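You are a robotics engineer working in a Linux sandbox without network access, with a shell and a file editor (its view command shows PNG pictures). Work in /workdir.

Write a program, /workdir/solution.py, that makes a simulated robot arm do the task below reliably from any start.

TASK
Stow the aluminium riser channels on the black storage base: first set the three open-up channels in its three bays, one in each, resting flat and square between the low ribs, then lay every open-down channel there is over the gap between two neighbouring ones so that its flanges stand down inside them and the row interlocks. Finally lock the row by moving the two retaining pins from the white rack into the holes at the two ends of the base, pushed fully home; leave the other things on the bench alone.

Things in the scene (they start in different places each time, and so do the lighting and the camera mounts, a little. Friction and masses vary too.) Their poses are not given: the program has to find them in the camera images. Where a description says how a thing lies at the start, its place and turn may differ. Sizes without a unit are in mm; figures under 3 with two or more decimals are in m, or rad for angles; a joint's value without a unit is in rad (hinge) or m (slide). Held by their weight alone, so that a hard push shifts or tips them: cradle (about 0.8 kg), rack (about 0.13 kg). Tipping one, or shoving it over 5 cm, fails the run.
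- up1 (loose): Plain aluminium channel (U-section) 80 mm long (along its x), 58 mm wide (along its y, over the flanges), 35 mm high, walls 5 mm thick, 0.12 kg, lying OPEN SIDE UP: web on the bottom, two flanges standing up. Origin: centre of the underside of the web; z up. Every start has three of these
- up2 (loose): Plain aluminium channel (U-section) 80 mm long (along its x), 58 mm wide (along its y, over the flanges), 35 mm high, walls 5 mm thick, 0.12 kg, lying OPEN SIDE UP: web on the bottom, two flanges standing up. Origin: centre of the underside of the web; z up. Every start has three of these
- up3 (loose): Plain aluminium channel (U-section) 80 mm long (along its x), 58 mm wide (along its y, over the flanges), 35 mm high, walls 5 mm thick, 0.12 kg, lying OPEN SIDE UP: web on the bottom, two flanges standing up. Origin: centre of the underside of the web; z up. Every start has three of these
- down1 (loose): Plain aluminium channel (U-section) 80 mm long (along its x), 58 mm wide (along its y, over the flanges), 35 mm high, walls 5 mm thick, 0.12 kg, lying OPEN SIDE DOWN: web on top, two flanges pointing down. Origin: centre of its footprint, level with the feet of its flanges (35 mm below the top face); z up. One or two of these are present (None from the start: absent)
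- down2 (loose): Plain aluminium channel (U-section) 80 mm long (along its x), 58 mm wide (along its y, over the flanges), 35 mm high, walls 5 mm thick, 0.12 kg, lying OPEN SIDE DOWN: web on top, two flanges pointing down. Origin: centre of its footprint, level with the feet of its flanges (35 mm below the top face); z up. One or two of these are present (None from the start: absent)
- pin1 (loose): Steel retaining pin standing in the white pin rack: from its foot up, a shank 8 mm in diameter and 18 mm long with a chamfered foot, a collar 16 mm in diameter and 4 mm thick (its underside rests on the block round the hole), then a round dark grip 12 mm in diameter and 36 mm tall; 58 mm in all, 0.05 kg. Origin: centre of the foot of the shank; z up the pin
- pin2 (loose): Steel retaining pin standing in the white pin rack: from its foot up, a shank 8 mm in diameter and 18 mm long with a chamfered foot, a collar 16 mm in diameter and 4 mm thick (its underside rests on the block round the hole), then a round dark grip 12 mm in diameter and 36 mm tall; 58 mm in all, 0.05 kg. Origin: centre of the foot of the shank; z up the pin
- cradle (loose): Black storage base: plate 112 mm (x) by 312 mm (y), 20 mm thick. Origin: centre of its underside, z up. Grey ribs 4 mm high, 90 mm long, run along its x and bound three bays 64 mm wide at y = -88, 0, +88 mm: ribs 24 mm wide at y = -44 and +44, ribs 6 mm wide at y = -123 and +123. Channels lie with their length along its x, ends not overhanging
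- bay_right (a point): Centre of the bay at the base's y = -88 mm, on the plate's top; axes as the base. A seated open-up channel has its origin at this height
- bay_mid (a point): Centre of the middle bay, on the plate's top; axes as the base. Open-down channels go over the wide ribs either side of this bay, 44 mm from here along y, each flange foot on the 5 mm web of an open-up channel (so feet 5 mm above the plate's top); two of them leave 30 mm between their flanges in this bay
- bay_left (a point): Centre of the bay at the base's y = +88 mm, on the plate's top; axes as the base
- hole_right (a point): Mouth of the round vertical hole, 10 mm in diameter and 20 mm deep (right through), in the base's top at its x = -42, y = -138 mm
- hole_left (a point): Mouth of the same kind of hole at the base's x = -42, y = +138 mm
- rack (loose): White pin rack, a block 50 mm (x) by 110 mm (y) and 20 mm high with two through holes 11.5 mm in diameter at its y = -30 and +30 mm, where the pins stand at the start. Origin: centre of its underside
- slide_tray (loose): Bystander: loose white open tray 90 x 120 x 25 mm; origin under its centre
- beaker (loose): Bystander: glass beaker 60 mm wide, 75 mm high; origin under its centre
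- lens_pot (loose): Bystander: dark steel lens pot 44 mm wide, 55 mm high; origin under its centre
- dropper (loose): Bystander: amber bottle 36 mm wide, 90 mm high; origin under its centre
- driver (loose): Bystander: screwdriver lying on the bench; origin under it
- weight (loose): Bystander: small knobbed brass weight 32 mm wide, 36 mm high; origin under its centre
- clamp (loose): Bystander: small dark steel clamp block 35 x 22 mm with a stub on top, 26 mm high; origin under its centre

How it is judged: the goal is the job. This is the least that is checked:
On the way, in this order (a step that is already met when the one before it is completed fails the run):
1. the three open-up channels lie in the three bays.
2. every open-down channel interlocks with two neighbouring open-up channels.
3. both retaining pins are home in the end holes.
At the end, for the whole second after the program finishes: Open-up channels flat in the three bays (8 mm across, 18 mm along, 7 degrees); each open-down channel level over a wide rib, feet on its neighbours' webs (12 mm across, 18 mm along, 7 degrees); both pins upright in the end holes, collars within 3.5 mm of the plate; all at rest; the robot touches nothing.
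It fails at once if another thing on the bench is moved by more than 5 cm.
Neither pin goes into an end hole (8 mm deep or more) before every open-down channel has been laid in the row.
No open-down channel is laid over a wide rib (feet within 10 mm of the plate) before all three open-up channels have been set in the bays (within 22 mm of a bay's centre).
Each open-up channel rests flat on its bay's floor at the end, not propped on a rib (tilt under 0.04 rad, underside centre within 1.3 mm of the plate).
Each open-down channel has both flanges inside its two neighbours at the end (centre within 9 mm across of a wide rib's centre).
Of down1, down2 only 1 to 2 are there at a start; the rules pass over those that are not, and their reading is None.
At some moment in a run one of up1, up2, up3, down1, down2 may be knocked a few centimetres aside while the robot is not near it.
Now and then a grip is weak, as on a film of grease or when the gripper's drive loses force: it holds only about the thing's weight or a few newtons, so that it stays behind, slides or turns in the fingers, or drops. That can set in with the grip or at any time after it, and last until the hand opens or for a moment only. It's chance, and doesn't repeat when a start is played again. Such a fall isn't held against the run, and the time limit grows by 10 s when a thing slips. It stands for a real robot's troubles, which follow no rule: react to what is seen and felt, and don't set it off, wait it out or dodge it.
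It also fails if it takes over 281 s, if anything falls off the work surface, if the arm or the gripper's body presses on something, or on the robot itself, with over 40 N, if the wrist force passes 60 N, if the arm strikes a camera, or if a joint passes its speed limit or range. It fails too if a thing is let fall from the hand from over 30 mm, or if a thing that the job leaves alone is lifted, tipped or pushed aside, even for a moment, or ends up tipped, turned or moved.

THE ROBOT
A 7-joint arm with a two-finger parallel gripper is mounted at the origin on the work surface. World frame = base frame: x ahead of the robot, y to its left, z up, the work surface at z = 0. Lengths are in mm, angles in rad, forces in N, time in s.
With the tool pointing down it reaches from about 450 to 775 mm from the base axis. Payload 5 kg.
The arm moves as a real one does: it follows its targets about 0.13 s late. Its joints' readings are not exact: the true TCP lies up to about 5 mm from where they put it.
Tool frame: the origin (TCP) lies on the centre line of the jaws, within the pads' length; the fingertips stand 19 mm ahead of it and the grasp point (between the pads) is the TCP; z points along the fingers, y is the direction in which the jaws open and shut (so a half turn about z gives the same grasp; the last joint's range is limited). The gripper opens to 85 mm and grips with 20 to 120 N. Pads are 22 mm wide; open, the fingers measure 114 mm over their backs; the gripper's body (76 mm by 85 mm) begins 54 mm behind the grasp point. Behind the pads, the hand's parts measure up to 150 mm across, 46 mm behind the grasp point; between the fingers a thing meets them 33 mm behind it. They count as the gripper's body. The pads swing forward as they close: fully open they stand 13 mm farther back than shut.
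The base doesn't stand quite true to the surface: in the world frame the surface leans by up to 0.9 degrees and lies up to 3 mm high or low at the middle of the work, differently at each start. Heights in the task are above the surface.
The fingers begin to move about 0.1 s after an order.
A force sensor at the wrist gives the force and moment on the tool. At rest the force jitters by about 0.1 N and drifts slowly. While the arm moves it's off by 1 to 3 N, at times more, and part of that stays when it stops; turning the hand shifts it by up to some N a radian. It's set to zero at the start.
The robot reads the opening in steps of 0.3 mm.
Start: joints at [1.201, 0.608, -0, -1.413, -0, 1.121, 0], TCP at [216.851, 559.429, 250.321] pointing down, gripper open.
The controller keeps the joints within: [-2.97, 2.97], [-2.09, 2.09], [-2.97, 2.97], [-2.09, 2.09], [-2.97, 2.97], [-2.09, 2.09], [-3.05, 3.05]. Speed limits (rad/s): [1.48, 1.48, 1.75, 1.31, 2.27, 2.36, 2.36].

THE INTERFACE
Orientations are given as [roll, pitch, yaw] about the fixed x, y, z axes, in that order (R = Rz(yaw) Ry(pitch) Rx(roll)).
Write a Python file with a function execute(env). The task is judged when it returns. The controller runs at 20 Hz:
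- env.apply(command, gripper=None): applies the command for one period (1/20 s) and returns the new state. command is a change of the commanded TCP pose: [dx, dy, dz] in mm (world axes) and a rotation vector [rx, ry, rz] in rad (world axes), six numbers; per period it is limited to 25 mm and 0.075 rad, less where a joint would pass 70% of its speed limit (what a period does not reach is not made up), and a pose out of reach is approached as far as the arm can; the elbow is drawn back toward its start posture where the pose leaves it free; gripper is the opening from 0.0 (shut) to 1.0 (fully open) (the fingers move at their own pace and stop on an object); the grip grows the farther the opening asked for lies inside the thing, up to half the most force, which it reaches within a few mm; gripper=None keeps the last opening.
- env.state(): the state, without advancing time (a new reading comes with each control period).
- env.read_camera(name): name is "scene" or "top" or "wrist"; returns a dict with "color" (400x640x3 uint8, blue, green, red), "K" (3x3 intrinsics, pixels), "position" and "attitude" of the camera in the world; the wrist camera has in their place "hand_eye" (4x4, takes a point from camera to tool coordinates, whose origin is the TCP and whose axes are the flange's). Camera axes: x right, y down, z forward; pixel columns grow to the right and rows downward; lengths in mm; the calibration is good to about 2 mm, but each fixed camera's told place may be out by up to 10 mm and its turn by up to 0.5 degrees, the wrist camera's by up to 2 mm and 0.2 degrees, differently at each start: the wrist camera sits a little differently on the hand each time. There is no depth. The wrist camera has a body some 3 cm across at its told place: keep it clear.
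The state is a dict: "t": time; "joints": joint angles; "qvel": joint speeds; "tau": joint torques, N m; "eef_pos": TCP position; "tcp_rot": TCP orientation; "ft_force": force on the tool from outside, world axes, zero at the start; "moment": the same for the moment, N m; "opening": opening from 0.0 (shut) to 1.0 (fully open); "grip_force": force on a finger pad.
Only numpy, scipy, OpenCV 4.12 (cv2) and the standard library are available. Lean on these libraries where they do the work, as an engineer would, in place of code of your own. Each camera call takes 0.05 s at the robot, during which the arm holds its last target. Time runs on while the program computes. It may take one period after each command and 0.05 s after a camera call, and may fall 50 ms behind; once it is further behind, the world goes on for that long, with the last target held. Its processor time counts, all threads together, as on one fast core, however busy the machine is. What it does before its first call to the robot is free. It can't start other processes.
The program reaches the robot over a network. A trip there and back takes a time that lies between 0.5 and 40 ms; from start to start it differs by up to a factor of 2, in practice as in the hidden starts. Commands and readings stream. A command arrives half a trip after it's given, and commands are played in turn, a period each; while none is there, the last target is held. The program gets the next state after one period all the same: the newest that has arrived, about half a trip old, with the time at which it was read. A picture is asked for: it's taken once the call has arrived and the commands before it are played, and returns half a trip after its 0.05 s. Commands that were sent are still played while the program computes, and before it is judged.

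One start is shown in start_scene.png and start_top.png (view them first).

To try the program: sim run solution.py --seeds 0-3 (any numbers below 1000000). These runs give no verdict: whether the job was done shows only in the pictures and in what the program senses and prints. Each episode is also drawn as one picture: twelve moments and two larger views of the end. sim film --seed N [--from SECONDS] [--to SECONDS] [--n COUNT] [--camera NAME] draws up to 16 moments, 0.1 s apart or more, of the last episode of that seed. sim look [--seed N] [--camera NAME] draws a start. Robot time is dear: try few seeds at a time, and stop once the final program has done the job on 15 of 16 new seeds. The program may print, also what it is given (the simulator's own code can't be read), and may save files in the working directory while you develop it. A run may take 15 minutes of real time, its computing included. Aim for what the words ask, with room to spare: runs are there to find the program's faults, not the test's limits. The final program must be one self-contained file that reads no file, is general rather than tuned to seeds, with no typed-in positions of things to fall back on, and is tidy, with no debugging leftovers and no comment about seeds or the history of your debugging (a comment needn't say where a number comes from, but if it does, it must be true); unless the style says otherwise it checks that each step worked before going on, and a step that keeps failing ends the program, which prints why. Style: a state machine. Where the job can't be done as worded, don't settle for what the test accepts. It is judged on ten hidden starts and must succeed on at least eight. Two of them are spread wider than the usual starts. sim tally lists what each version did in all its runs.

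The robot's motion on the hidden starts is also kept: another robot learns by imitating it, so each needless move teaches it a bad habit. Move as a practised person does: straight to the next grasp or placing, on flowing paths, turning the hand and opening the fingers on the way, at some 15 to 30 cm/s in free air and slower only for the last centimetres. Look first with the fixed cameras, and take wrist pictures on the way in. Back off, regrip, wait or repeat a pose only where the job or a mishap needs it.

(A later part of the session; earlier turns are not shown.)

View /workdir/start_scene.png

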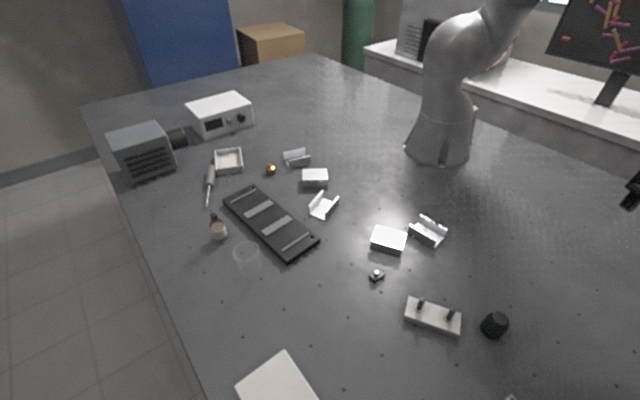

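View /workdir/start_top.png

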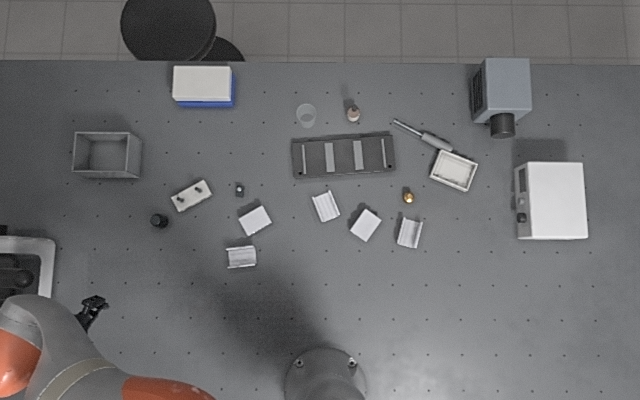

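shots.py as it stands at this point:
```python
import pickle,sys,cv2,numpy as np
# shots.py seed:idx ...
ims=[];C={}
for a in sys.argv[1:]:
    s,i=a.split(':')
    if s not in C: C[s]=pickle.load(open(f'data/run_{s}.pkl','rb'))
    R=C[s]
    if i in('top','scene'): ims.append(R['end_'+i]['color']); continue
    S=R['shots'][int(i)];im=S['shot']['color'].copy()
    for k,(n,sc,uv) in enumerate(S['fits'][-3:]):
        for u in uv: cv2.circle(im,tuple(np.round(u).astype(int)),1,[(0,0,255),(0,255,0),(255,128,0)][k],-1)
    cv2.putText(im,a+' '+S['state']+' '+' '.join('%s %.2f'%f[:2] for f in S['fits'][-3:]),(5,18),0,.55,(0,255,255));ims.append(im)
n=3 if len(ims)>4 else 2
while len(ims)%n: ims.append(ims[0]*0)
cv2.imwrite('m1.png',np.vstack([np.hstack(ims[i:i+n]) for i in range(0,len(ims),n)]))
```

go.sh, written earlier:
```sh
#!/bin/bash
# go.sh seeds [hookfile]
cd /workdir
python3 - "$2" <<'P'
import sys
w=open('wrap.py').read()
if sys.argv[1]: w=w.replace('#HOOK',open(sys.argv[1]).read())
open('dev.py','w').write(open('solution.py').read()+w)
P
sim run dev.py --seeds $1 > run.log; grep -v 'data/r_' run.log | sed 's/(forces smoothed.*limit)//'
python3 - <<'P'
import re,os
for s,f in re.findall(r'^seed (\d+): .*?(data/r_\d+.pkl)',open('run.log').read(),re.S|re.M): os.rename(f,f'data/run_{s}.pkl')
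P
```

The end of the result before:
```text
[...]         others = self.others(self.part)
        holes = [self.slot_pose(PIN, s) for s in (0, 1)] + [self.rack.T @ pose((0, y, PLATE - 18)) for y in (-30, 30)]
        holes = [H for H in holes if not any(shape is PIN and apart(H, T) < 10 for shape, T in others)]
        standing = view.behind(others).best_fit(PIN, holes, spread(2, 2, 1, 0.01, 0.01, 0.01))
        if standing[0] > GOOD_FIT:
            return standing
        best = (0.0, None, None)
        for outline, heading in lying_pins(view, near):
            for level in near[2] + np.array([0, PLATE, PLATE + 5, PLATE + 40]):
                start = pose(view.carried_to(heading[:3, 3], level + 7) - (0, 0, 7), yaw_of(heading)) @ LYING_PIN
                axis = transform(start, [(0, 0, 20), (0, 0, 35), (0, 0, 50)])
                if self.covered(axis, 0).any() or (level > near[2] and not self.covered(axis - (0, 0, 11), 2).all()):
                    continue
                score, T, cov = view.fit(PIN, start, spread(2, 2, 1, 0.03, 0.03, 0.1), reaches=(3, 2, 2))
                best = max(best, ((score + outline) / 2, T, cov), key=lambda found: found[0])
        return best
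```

```bash
cd /workdir && tail -12 solution.py; cat go.sh; cat wrap.py; cat evs.py; cat ends.py; python3 evs.py 21 0 200 | head -120
```

```bash
cd /workdir && sim tally; cat ed.py; ls
```

```text
                if self.covered(axis, 0).any() or (level > near[2] and not self.covered(axis - (0, 0, 11), 2).all()):
                    continue
                score, T, cov = view.fit(PIN, start, spread(2, 2, 1, 0.03, 0.03, 0.1), reaches=(3, 2, 2))
                best = max(best, ((score + outline) / 2, T, cov), key=lambda found: found[0])
        return best


def execute(env):
    try:
        Job(env).run()
    except Failure as reason:
        print(f"stopped: {reason}")
#!/bin/bash
# go.sh seeds [hookfile]
cd /workdir
python3 - "$2" <<'P'
import sys
w=open('wrap.py').read()
if sys.argv[1]: w=w.replace('#HOOK',open(sys.argv[1]).read())
open('dev.py','w').write(open('solution.py').read()+w)
P
sim run dev.py --seeds $1 > run.log; grep -v 'data/r_' run.log | sed 's/(forces smoothed.*limit)//'
python3 - <<'P'
import re,os
for s,f in re.findall(r'^seed (\d+): .*?(data/r_\d+.pkl)',open('run.log').read(),re.S|re.M): 
    import pickle,cv2
    R=pickle.load(open(f,'rb'))
    for S in R['shots']: S['shot']['color']=cv2.imdecode(S['shot']['color'],1)
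    pickle.dump(R,open(f'data/run_{s}.pkl','wb')); os.remove(f)
P

# ======== development recorder
import pickle, time, traceback
_REC={'ticks':[],'shots':[],'ev':[]}
class _Env:
    def __init__(s,e): s.e=e
    def state(s): return s.e.state()
    def apply(s,c,g=None):
        r=s.e.apply(c,g); _REC['ticks'].append((np.array(c),g,r,_J[0].arm.sent[-1].copy(),_J[1])); return r
    def read_camera(s,n):
        r=s.e.read_camera(n); _REC['shots'].append({'name':n,'shot':r,'t':s.e.state()['t'],'state':_J[1],'fits':[]}); return r
_J=[None,'']
_SN={UP:'UP',DOWN:'DOWN',PIN:'PIN',BASE:'BASE',RACK:'RACK'}
def _ev(x): _REC['ev'].append('%.2f %s'%(_J[0].arm.state['t'],x))
_print=print
def print(*a): _ev('!! '+' '.join(map(str,a))); _print('%.1f'%_J[0].arm.state['t'],*a)
def _f(T): return '%.1f %.1f %.1f | %.1f %.1f %.1f'%(*T[:3,3],*np.degrees(Rotation.from_matrix(T[:3,:3]).as_euler('xyz')))
_wv=Arm.wrist_view
def _wrist(s):
    v,h=_wv(s); _REC['shots'][-1].update(hand=h,opening=s.opening,world=[(_SN[p.shape],p.T.copy()) for p in [_J[0].base,_J[0].rack,*_J[0].parts]],held=_J[0].held,part=_J[0].parts.index(_J[0].part)); return v,h
Arm.wrist_view=_wrist
_bf=View.best_fit
def _best(s,shape,starts,cov,prior=None,**o):
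    r=_bf(s,shape,starts,cov,prior,**o)
    if _J[1]!='survey' and r[1] is not None:
        _REC['shots'][-1]['fits'].append((_SN.get(shape,'?'),r[0],s.edges(shape,r[1])[1]))
        _ev('   #%d %s %.2f n=%d %s'%(len(_REC['shots'])-1,_SN.get(shape,'?'),r[0],len(_REC['shots'][-1]['fits'][-1][2]),_f(r[1])))
    return r
View.best_fit=_best
_lh=Job.locate_held
def _held(s,v,h):
    b=s.held; r=_lh(s,v,h); sc=v.score(s.part.shape,h@s.held)
    _REC['shots'][-1]['fits'].append(('held',sc,v.edges(s.part.shape,h@s.held)[1]))
    _ev('   held %.2f %s  d=%s'%(sc,_f(POINT_DOWN@s.held),np.round(s.held[:3,3]-b[:3,3],1))); return r
Job.locate_held=_held
_lt=Arm.lower_until_touch
def _low(s,z,*a):
    r=_lt(s,z,*a)
    try: dz=s.pose[2,3]-_J[0].place_vector()[2]
    except Exception: dz=0
    _ev('   lower %s dz=%.1f F=%s'%(r,dz,s.force.round(1))); return r
Arm.lower_until_touch=_low
_so=Job.seat_of
def _seat(s,p):
    r=_so(s,p); _ev('   seat %s %s'%(r,_f(inverse(s.base.T)@p.T))); return r
Job.seat_of=_seat
def _mk(n):
    f=getattr(Job,n)
    def g(s):
        _J[1]=n; _ev(n); return f(s)
    setattr(Job,n,g)
for _n in 'survey choose approach grasp lift put_back carry seat insert release back_off lost_grip search finish approach_fallen set_aside inspect_row'.split():
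    if hasattr(Job,_n): _mk(_n)
_ri=Job.row_in_sight
def _row(s,v,b):
    _REC['shots'][-1].update(row=(b.copy(),[(_SN[p.shape],p.slot,b@s.in_base(p)) for p in s.parts if not(p is s.part and s.held is not None)],v.T,[(x.boxes,x.cylinders,T) for x,T in v.blockers]))
    return _ri(s,v,b)
Job.row_in_sight=_row
#HOOK
def execute(env):
    _J[0]=Job(_Env(env))
    try: _J[0].run()
    except Failure as r: print('stopped:',r)
    except BaseException: _print(traceback.format_exc()[-1500:])
    finally:
        for n in ('top','scene'):
            try: _REC['end_'+n]=env.read_camera(n)
            except BaseException: pass
        for S in _REC['shots']: S['shot']=dict(S['shot'],color=cv2.imencode('.jpg',S['shot']['color'],[1,97])[1])
        f='data/r_%d.pkl'%time.time_ns(); pickle.dump(_REC,open(f,'wb')); _print(f)
import pickle,sys,re
R=pickle.load(open(f'data/run_{sys.argv[1]}.pkl','rb'));a,b=float(sys.argv[2]),float(sys.argv[3]);best={};out=[]
for e in R['ev']:
    w=e.split()
    if not a<=float(w[0])<=b or w[1]=='choose': continue
    if w[1][0]=='#':
        k=(w[1],w[2])
        if w[2] in('BASE','RACK') and len(sys.argv)<5: continue
        if k in best:
            if float(w[3])>float(out[best[k]].split()[3]): out[best[k]]=e
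            continue
        best[k]=len(out)
    out.append(e)
print('\n'.join(re.sub(' +',' ',o) for o in out))
from solution import *
import pickle,sys
rows=[]
for s in sys.argv[1:]:
    R=pickle.load(open(f'data/run_{s}.pkl','rb'));B=[S for S in R['shots'] if 'world' in S][-1]['world'][0][1];ims=[]
    for n,w,h in(('scene',64,50),('top',66,34)):
        c=R['end_'+n];v=View(c,pose(c['position'],rot=rpy(c['attitude'])));u=v.project(transform(B,(0,0,35))).astype(int)
        ims.append(cv2.resize(c['color'][u[1]-h:u[1]+h,u[0]-w:u[0]+w],(480,int(480*h/w)),interpolation=cv2.INTER_CUBIC))
    im=np.vstack(ims);cv2.putText(im,s,(5,22),0,.8,(0,255,255),2);rows.append(im)
while len(rows)%4:rows.append(rows[0]*0)
cv2.imwrite('m1.png',np.vstack([np.hstack(rows[i:i+4]) for i in range(0,len(rows),4)]))
0.00 survey
62.75 approach
65.50 #2 UP 0.67 n=133 485.8 19.4 5.8 | 0.1 0.2 39.6
66.18 #3 UP 0.78 n=119 485.8 19.0 5.3 | 0.1 0.3 39.4
66.78 grasp
67.08 lift
67.48 carry
68.18 held 0.70 -0.2 0.3 -29.9 | -0.0 0.7 -0.0 d=[-0. -0.3 0.1]
69.02 held 0.69 -0.3 0.5 -30.0 | -0.0 0.6 -0.0 d=[-0.1 -0.2 0. ]
69.47 seat
70.02 lower True dz=-0.1 F=[-2.5 0.4 8.4]
70.02 release
70.67 #6 UP 0.69 n=128 686.9 -11.6 23.8 | -0.2 0.8 -6.3
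70.67 seat 2 -1.2 87.9 20.1 | 0.3 0.7 0.4
70.67 approach
71.64 #7 UP 0.72 n=149 551.1 -79.7 5.9 | 0.1 0.2 61.1
72.35 #8 UP 0.73 n=120 550.8 -80.0 5.6 | 0.1 0.3 61.1
72.95 grasp
72.95 #9 UP 0.48 n=104 695.4 -12.0 20.1 | 0.3 0.7 -6.8
73.31 lift
73.71 carry
74.66 held 0.69 -0.3 0.4 -30.2 | 0.0 0.9 -0.0 d=[-0.1 -0. 0.4]
74.66 #10 UP 0.68 n=91 687.0 -11.5 23.8 | -0.3 0.8 -6.1
75.42 held 0.72 -0.3 0.5 -30.0 | 0.0 0.6 -0.0 d=[-0. -0.2 -0.2]
75.88 seat
76.42 lower True dz=0.0 F=[-2.9 0.4 10.6]
76.42 release
77.08 #12 UP 0.72 n=109 686.7 -11.7 23.8 | -0.3 0.9 -6.1
77.08 seat 1 0.3 0.1 20.1 | 0.3 0.4 0.0
77.08 approach
78.26 #13 UP 0.56 n=107 456.7 -222.7 5.2 | -0.0 -0.0 15.7
78.26 approach
78.50 #14 UP 0.76 n=115 456.8 -217.4 6.3 | 0.1 0.1 15.7
79.06 #15 UP 0.73 n=118 457.0 -217.4 6.8 | 0.1 0.3 16.0
81.61 lower False dz=0.0 F=[-0.1 0.5 -0.5]
81.61 grasp
82.41 lift
82.81 carry
83.51 held 0.66 -0.3 0.5 -29.6 | 0.0 0.8 -0.0 d=[-0.1 -0.1 -0.3]
84.27 held 0.70 -0.1 0.5 -29.2 | 0.0 0.7 -0.1 d=[ 0.2 -0. -0.4]
84.72 seat
85.37 lower True dz=-0.5 F=[-2.4 1.2 11. ]
85.37 release
86.02 #18 UP 0.79 n=111 677.1 -99.2 24.2 | -0.3 0.7 -6.2
86.02 seat 0 0.1 -88.3 19.6 | 0.2 0.6 -0.0
86.02 approach
88.88 #19 DOWN 0.75 n=98 523.5 412.7 2.0 | 0.1 -0.1 106.1
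89.47 #20 DOWN 0.79 n=75 523.5 412.5 1.9 | 0.1 0.0 106.2
90.03 grasp
90.03 #21 UP 0.56 n=154 674.6 -181.8 19.6 | 0.2 0.6 -7.8
90.38 lift
90.78 carry
92.93 held 0.57 -0.3 0.5 -30.2 | 0.0 0.3 179.9 d=[-0.3 -0. 0.4]
92.93 #22 UP 0.75 n=68 687.5 -11.9 24.2 | -0.2 1.1 -6.3
93.72 held 0.63 -0.4 0.5 -30.3 | 0.0 0.0 179.9 d=[-0.1 0. 0.1]
94.17 seat
94.97 lower True dz=-1.6 F=[-0.6 0.1 5.7]
94.97 release
95.57 #24 DOWN 0.68 n=82 682.2 -55.8 28.5 | 0.4 -0.5 173.5
95.57 #24 UP 0.65 n=65 686.7 -11.7 24.3 | -0.2 1.3 -6.3
95.57 seat 1 0.2 43.8 23.9 | -0.1 0.2 180.0
95.57 approach
96.67 #25 PIN 0.51 n=94 613.1 220.7 7.1 | 0.0 0.0 141.1
97.28 #26 PIN 0.62 n=96 612.6 223.5 7.5 | 0.0 0.0 141.1
97.83 grasp
97.83 #27 UP 0.56 n=154 674.6 -181.9 19.6 | 0.2 0.6 -7.8
97.83 #27 DOWN 0.56 n=81 690.9 -50.4 23.9 | -0.1 0.2 173.7
98.37 lift
98.77 carry
99.37 held 0.30 -0.0 0.5 -46.1 | 0.0 -0.0 102.4 d=[0. 0. 0.]
100.08 held 0.16 -0.0 0.5 -46.1 | 0.0 -0.0 102.4 d=[0. 0. 0.]
100.53 insert
101.22 lower False dz=16.0 F=[ 0.2 0.9 -0.5]
101.67 lower False dz=6.6 F=[-0. 1.1 -0.4]
103.03 lower False dz=-3.5 F=[-0.6 1. 2.1]
103.03 release
103.67 #30 PIN 0.54 n=94 652.6 41.3 5.8 | -0.7 0.1 -7.1
103.67 seat 0 -41.7 136.3 1.6 | -0.2 -0.6 -0.1
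103.67 approach
105.13 #31 PIN 0.49 n=96 650.2 268.1 7.2 | 0.0 -0.0 141.1
105.83 #32 PIN 0.58 n=94 650.3 268.5 6.9 | 0.0 -0.0 141.1
106.44 grasp
106.44 #33 UP 0.57 n=154 674.7 -181.9 19.6 | 0.2 0.6 -7.9
106.44 #33 DOWN 0.55 n=81 691.0 -50.4 23.9 | -0.1 0.2 173.7
106.93 lift
107.33 carry
108.98 held 0.07 -0.0 0.5 -46.1 | 0.0 -0.0 148.2 d=[0. 0. 0.]
108.98 #34 DOWN 0.64 n=63 682.7 -55.7 28.3 | 0.5 -0.3 173.4
109.63 held 0.00 -0.0 0.5 -46.1 | 0.0 -0.0 148.2 d=[0. 0. 0.]
109.63 #35 UP 0.78 n=129 667.5 -187.5 24.8 | -0.1 1.1 -6.0
110.35 held 0.17 -0.0 0.5 -46.1 | 0.0 -0.0 148.2 d=[0. 0. 0.]
110.90 insert
111.60 lower False dz=16.1 F=[ 0.1 -1.9 0.2]
112.05 lower False dz=6.7 F=[ 0.2 -2.6 0. ]
112.10 lower True dz=5.9 F=[-6.3 0.2 34.1]
112.10 release
112.71 #37 PIN 0.54 n=95 620.4 -230.6 7.6 | -0.6 0.1 -6.9
112.71 seat 1 -42.0 -136.4 1.8 | -0.2 -0.5 -0.0
112.71 finish
113.06 #38 UP 0.54 n=93 696.6 1.7 20.1 | 0.3 0.7 -8.7
113.06 #38 DOWN 0.54 n=81 691.0 -50.5 23.9 | -0.1 0.2 173.7
113.06 !! all channels are stowed and both pins are home
```

```text
versions 1-6: 31 runs
version 7, dev.py: 4 runs, on seeds 7-10; peak wrist force 33 N, highest fall 0 mm, largest shift of a thing to be left alone 0 mm
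version 8, dev.py: 4 runs, on seeds 7,9-11; peak wrist force 35 N, highest fall 0 mm, largest shift of a thing to be left alone 0 mm
version 9, dev.py: 1 runs, on seeds 11; peak wrist force 36 N, highest fall 0 mm, largest shift of a thing to be left alone 0 mm
version 10, dev.py: 2 runs, on seeds 12-13; peak wrist force 47 N, highest fall 58 mm, largest shift of a thing to be left alone 13 mm
version 11, dev.py: 2 runs, on seeds 14-15; peak wrist force 20 N, highest fall 62 mm, largest shift of a thing to be left alone 0 mm
version 12, dev.py: 2 runs, on seeds 12-13; peak wrist force 28 N, highest fall 42 mm, largest shift of a thing to be left alone 13 mm
version 13, dev.py: 2 runs, on seeds 14-15; peak wrist force 23 N, highest fall 61 mm, largest shift of a thing to be left alone 2 mm
version 14, dev.py: 2 runs, on seeds 16-17; peak wrist force 33 N, highest fall 24 mm, largest shift of a thing to be left alone 0 mm
version 15, dev.py: 2 runs, on seeds 16-17; peak wrist force 42 N, highest fall 3 mm, largest shift of a thing to be left alone 0 mm
version 16, dev.py: 2 runs, on seeds 16-17; peak wrist force 54 N, highest fall 4 mm, largest shift of a thing to be left alone 0 mm
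version 17, dev.py: 6 runs, on seeds 17-22; peak wrist force 24 N, highest fall 0 mm, largest shift of a thing to be left alone 0 mm
version 18, dev.py: 2 runs, on seeds 17,21; peak wrist force 40 N, highest fall 0 mm, largest shift of a thing to be left alone 0 mm
The program as it stands hasn't run.
def edit(pairs):
    s=open('solution.py').read()
    for a,b in pairs:
        assert s.count(a)==1,(s.count(a),a)
        s=s.replace(a,b)
    open('solution.py','w').write(s)
def between(a,b,new):
    s=open('solution.py').read()
    assert s.count(a)==1,(s.count(a),a)
    i=s.index(a);j=s.index(b,i+1)
    open('solution.py','w').write(s[:i]+new+s[j:])
data
dev.py
ed.py
ends.py
ev.py
evs.py
exp.py
exp_body.py
go.sh
h_pin.py
hook1.py
hook2.py
hook3.py
hook4.py
m1.png
m2.png
pics
probe.log
probe.py
run.log
shots.py
solution.py
start_scene.png
start_top.png
t1.py
t10.py
t2.py
t3.py
t4.py
t5.py
t6.py
t7.py
t8.py
t9.py
vis.py
w.png
wrap.py
zoom.py
```

```bash
cd /workdir && python3 - <<'P'
import pickle,numpy as np
R=pickle.load(open('data/run_21.pkl','rb'))
for c,g,r,s,st in R['ticks']:
    t=r['t']
    if 106.4<t<107.6 or 110.8<t<112.5 or 101.3<t<103.2: print('%.2f'%t,st,'cmd %.1f'%s[2],'z %.1f'%r['eef_pos'][2],np.round(r['ft_force'],1),'grip %.0f op %.1f'%(r['grip_force'],r['opening']*85))
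P
python3 shots.py 21:34 21:35 21:36 21:37 21:28 21:29
```

View /workdir/m1.png

```text
101.33 insert cmd 65.7 z 66.9 [0.7 0.4 0.1] grip 19 op 11.2
101.38 insert cmd 64.5 z 65.9 [0.4 0.8 0.1] grip 19 op 11.2
101.42 insert cmd 63.3 z 64.8 [ 0.2  0.8 -0.4] grip 19 op 11.2
101.47 insert cmd 62.1 z 63.6 [ 0.1  0.2 -0.1] grip 19 op 11.2
101.53 insert cmd 60.9 z 62.5 [-0.   0.4 -0.1] grip 19 op 11.2
101.58 insert cmd 59.7 z 61.3 [-0.5  0.7 -0.2] grip 19 op 11.2
101.62 insert cmd 58.5 z 60.1 [0.2 0.9 0. ] grip 19 op 11.2
101.67 insert cmd 57.3 z 58.9 [ 0.3  0.7 -0.3] grip 19 op 11.2
101.72 insert cmd 56.1 z 57.7 [-0.2  0.2 -0.5] grip 19 op 11.2
101.78 insert cmd 55.8 z 56.8 [ 0.   0.3 -0.1] grip 19 op 11.2
101.83 insert cmd 55.5 z 56.1 [ 0.2  0.5 -0.2] grip 19 op 11.2
101.88 insert cmd 55.2 z 55.7 [0.3 0.4 0.1] grip 19 op 11.2
101.92 insert cmd 54.9 z 55.3 [ 0.2  0.6 -0.2] grip 19 op 11.2
101.97 insert cmd 54.6 z 55.0 [ 0.2  0.6 -0.1] grip 19 op 11.2
102.03 insert cmd 54.3 z 54.7 [ 0.2  0.6 -0.2] grip 19 op 11.2
102.08 insert cmd 54.0 z 54.4 [-0.3  0.4  2.3] grip 20 op 11.2
102.12 insert cmd 53.7 z 54.1 [-0.4  0.5  2.2] grip 20 op 11.2
102.17 insert cmd 53.4 z 53.8 [-0.7  0.5  2.2] grip 20 op 11.2
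102.22 insert cmd 53.1 z 53.5 [-0.8  0.7  2.4] grip 19 op 11.2
102.28 insert cmd 52.8 z 53.2 [-0.8  0.3  2.2] grip 19 op 11.2
102.33 insert cmd 52.5 z 52.9 [-0.4  0.3  2.4] grip 19 op 11.2
102.38 insert cmd 52.2 z 52.6 [-0.2  0.3  2.5] grip 19 op 11.2
102.42 insert cmd 51.9 z 52.3 [-0.4  0.5  2.4] grip 19 op 11.2
102.47 insert cmd 51.6 z 52.0 [-0.6  0.4  2.3] grip 19 op 11.2
102.53 insert cmd 51.3 z 51.7 [-0.5  0.3  2.3] grip 19 op 11.2
102.58 insert cmd 51.0 z 51.4 [-0.5  0.3  2.6] grip 19 op 11.2
102.62 insert cmd 50.7 z 51.1 [-0.3 -0.   2.5] grip 19 op 11.2
102.67 insert cmd 50.4 z 50.8 [-0.3  0.2  2.1] grip 19 op 11.2
102.72 insert cmd 50.1 z 50.5 [-0.1  0.2  2.2] grip 19 op 11.2
102.78 insert cmd 49.8 z 50.2 [0.2 0.6 2.3] grip 19 op 11.2
102.83 insert cmd 49.5 z 49.9 [0.  0.8 2.4] grip 19 op 11.2
102.88 insert cmd 49.2 z 49.6 [0.  0.7 2.2] grip 19 op 11.2
102.92 insert cmd 48.9 z 49.3 [-0.4  0.4  2.1] grip 19 op 11.2
102.97 insert cmd 48.6 z 49.0 [-0.4  0.6  2.2] grip 19 op 11.2
103.03 insert cmd 48.3 z 48.7 [-0.3  0.5  2.1] grip 19 op 11.2
103.08 release cmd 48.0 z 48.4 [-0.1  0.7  2.2] grip 19 op 11.2
103.12 release cmd 48.0 z 48.3 [-2.5  0.4  9.2] grip 59 op 10.3
103.17 release cmd 48.0 z 48.1 [ 0.5  0.2 -0. ] grip 0 op 16.3
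106.44 approach cmd 54.7 z 58.7 [ 0.6 -0.1 -1. ] grip 0 op 28.1
106.63 grasp cmd 53.4 z 53.7 [ 0.7 -0.6  0.3] grip 0 op 28.1
106.68 grasp cmd 52.9 z 53.4 [ 0.2 -0.2 -0.1] grip 0 op 28.1
106.73 grasp cmd 52.9 z 53.2 [0.6 0.  0.1] grip 0 op 23.4
106.78 grasp cmd 52.9 z 53.0 [ 0.4 -0.1  0.2] grip 0 op 18.3
106.83 grasp cmd 52.9 z 53.0 [0.5 0.1 0.3] grip 0 op 13.6
106.88 grasp cmd 52.9 z 53.0 [ 0.5 -0.1  1.6] grip 14 op 11.2
106.93 grasp cmd 52.9 z 53.1 [-0.2 -0.   3.1] grip 53 op 10.1
106.98 lift cmd 52.9 z 53.1 [-0.1 -0.1  2.8] grip 59 op 10.1
107.03 lift cmd 54.0 z 53.4 [ 0.6  0.  -1.2] grip 58 op 10.1
107.08 lift cmd 57.2 z 54.6 [ 0.1 -0.2 -1.7] grip 58 op 10.1
107.13 lift cmd 62.4 z 57.4 [ 0.   0.1 -2.2] grip 58 op 10.1
107.18 lift cmd 69.1 z 61.8 [-0.1  0.1 -1.5] grip 58 op 10.1
107.23 lift cmd 77.1 z 67.8 [ 0.3 -0.3 -1.6] grip 58 op 10.1
107.28 lift cmd 85.8 z 75.0 [ 0.6 -1.1 -0.8] grip 58 op 10.1
107.33 lift cmd 94.7 z 83.1 [ 0.5 -0.5 -0.3] grip 58 op 10.1
107.38 carry cmd 103.4 z 91.5 [ 0.4 -0.8  0.1] grip 58 op 10.1
107.43 carry cmd 111.2 z 99.8 [0.9 0.4 0.7] grip 58 op 10.1
107.48 carry cmd 117.7 z 107.5 [1.1 0.9 0.9] grip 58 op 10.1
107.53 carry cmd 122.5 z 114.1 [0.9 0.7 1.4] grip 58 op 10.1
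107.58 carry cmd 125.3 z 119.3 [0.9 0.1 1.4] grip 58 op 10.1
110.85 carry cmd 82.7 z 87.4 [-0.7  0.2 -0.8] grip 60 op 9.8
110.90 carry cmd 80.3 z 84.2 [ 0.   0.4 -0.8] grip 60 op 9.8
110.95 insert cmd 78.4 z 81.6 [-0.4  0.3 -0.2] grip 60 op 9.8
111.00 insert cmd 76.7 z 79.5 [-0.2 -0.1 -0.5] grip 60 op 9.8
111.05 insert cmd 75.8 z 77.8 [ 0.5 -0.5 -1. ] grip 60 op 9.8
111.10 insert cmd 75.2 z 76.5 [ 0.3 -0.  -1.1] grip 60 op 9.8
111.15 insert cmd 74.6 z 75.6 [ 0.4 -0.6  0. ] grip 60 op 9.8
111.20 insert cmd 74.0 z 74.9 [ 0.3 -1.5 -0. ] grip 60 op 9.8
111.25 insert cmd 73.4 z 74.2 [ 0.2 -2.1  0. ] grip 60 op 9.8
111.30 insert cmd 72.8 z 73.6 [ 0.4 -2.1  0. ] grip 60 op 9.8
111.35 insert cmd 72.2 z 73.0 [ 0.3 -2.1  0. ] grip 60 op 9.8
111.40 insert cmd 71.6 z 72.4 [ 0.7 -2.3  0.3] grip 60 op 9.8
111.45 insert cmd 71.0 z 71.8 [ 0.6 -2.2  0.1] grip 60 op 9.8
111.50 insert cmd 70.4 z 71.2 [ 0.4 -2.4  0.3] grip 60 op 9.8
111.55 insert cmd 69.8 z 70.6 [ 0.3 -2.   0.3] grip 60 op 9.8
111.60 insert cmd 69.2 z 70.0 [ 0.3 -2.5  0.4] grip 60 op 9.8
111.65 insert cmd 68.6 z 69.4 [ 0.2 -2.3  0.4] grip 60 op 9.8
111.70 insert cmd 67.4 z 68.6 [ 0.5 -2.1  0.6] grip 60 op 9.8
111.75 insert cmd 66.2 z 67.7 [ 0.7 -2.4  0.4] grip 60 op 9.8
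111.80 insert cmd 65.0 z 66.6 [ 0.2 -2.6  0.5] grip 60 op 9.8
111.85 insert cmd 63.8 z 65.4 [ 0.1 -2.3  0.4] grip 60 op 9.8
111.90 insert cmd 62.6 z 64.2 [ 0.5 -2.6  0.5] grip 60 op 9.8
111.95 insert cmd 61.4 z 63.1 [ 0.6 -2.1  0.6] grip 60 op 9.8
112.00 insert cmd 60.2 z 61.9 [ 0.6 -2.1  0.7] grip 60 op 9.8
112.05 insert cmd 59.0 z 60.7 [ 0.4 -3.1  0.2] grip 60 op 9.8
112.10 insert cmd 57.8 z 59.9 [-6.  -0.4 34.2] grip 64 op 9.8
112.15 release cmd 57.5 z 59.7 [-9.9  1.3 45. ] grip 65 op 9.8
112.20 release cmd 59.9 z 60.0 [-6.9  0.9 28. ] grip 63 op 9.8
112.25 release cmd 59.9 z 59.9 [ 0.1  0.1 -0.3] grip 0 op 15.7
112.30 release cmd 59.9 z 59.8 [0.  0.3 0. ] grip 0 op 22.2
112.35 release cmd 61.0 z 60.2 [-0.4  0.1 -0.6] grip 0 op 23.1
112.40 release cmd 64.2 z 61.5 [ 0.3 -0.1 -1. ] grip 0 op 23.1
112.45 release cmd 69.2 z 64.3 [ 0.5 -0.7 -1.1] grip 0 op 23.1
```

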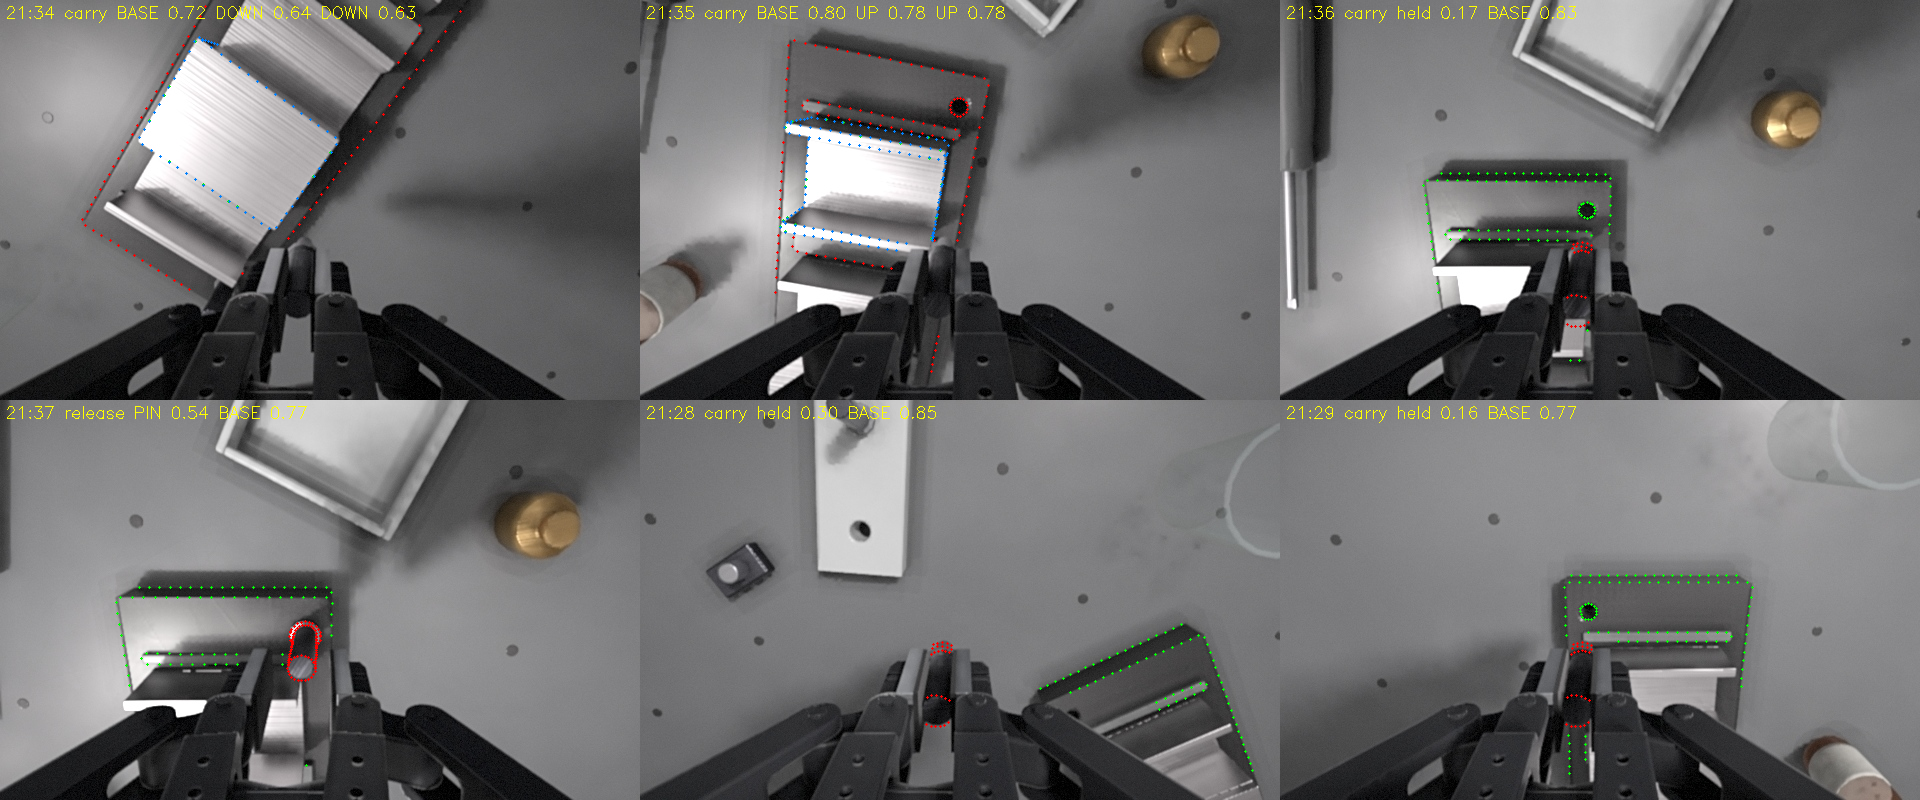

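```bash
cd /workdir && python3 - <<'P'
import pickle,numpy as np,glob
for f in sorted(glob.glob('data/run_*.pkl'),key=lambda s:int(s[9:-4])):
    R=pickle.load(open(f,'rb'));ep=[];cur=None
    for c,g,r,s,st in R['ticks']:
        if st in('carry','seat','insert','lift') and r['grip_force']<45:
            if cur and r['t']-cur[1]<0.3: cur[1]=r['t'];cur[2]=min(cur[2],r['grip_force']);cur[5]=st
            else: cur=[r['t'],r['t'],r['grip_force'],r['opening']*85,st,st];ep.append(cur)
    print(f,[('%.1f+%.2f g%.0f w%.0f %s-%s'%(e[0],e[1]-e[0],e[2],e[3],e[4],e[5])) for e in ep])
P
```

```text
data/run_1.pkl ['43.5+0.05 g9 w11 lift-lift']
data/run_2.pkl ['29.3+3.57 g41 w57 lift-seat', '44.7+4.27 g6 w12 carry-insert', '62.8+0.05 g6 w11 lift-lift']
data/run_3.pkl []
data/run_4.pkl []
data/run_5.pkl []
data/run_6.pkl []
data/run_7.pkl []
data/run_8.pkl []
data/run_9.pkl []
data/run_10.pkl []
data/run_11.pkl []
data/run_12.pkl ['59.7+0.00 g16 w11 lift-lift', '64.3+0.25 g0 w14 carry-carry', '69.1+0.30 g0 w14 carry-carry']
data/run_13.pkl ['10.5+0.00 g22 w57 lift-lift', '34.5+0.05 g24 w11 lift-lift', '39.5+0.31 g0 w14 carry-carry', '46.5+0.25 g0 w14 carry-carry']
data/run_14.pkl ['5.3+0.25 g0 w61 carry-carry', '11.9+0.50 g11 w57 seat-seat', '17.8+0.25 g0 w60 carry-carry', '28.1+0.05 g12 w57 carry-carry', '29.0+0.25 g0 w60 carry-carry', '40.1+0.20 g0 w60 carry-carry', '59.4+0.25 g0 w60 carry-carry']
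data/run_15.pkl ['5.2+0.25 g0 w60 carry-carry', '20.1+0.30 g0 w61 carry-carry', '31.8+0.31 g0 w60 carry-carry', '43.2+0.25 g0 w60 carry-carry']
data/run_16.pkl ['130.3+0.00 g19 w79 lift-lift']
data/run_17.pkl []
data/run_18.pkl ['19.4+0.00 g24 w57 lift-lift']
data/run_19.pkl ['16.9+0.00 g23 w57 lift-lift', '20.7+0.00 g24 w57 lift-lift']
data/run_20.pkl ['32.6+0.05 g21 w57 lift-lift', '43.3+4.71 g28 w11 lift-insert']
data/run_21.pkl ['100.7+2.35 g19 w11 insert-insert', '108.2+0.10 g4 w11 carry-carry']
data/run_22.pkl []
```

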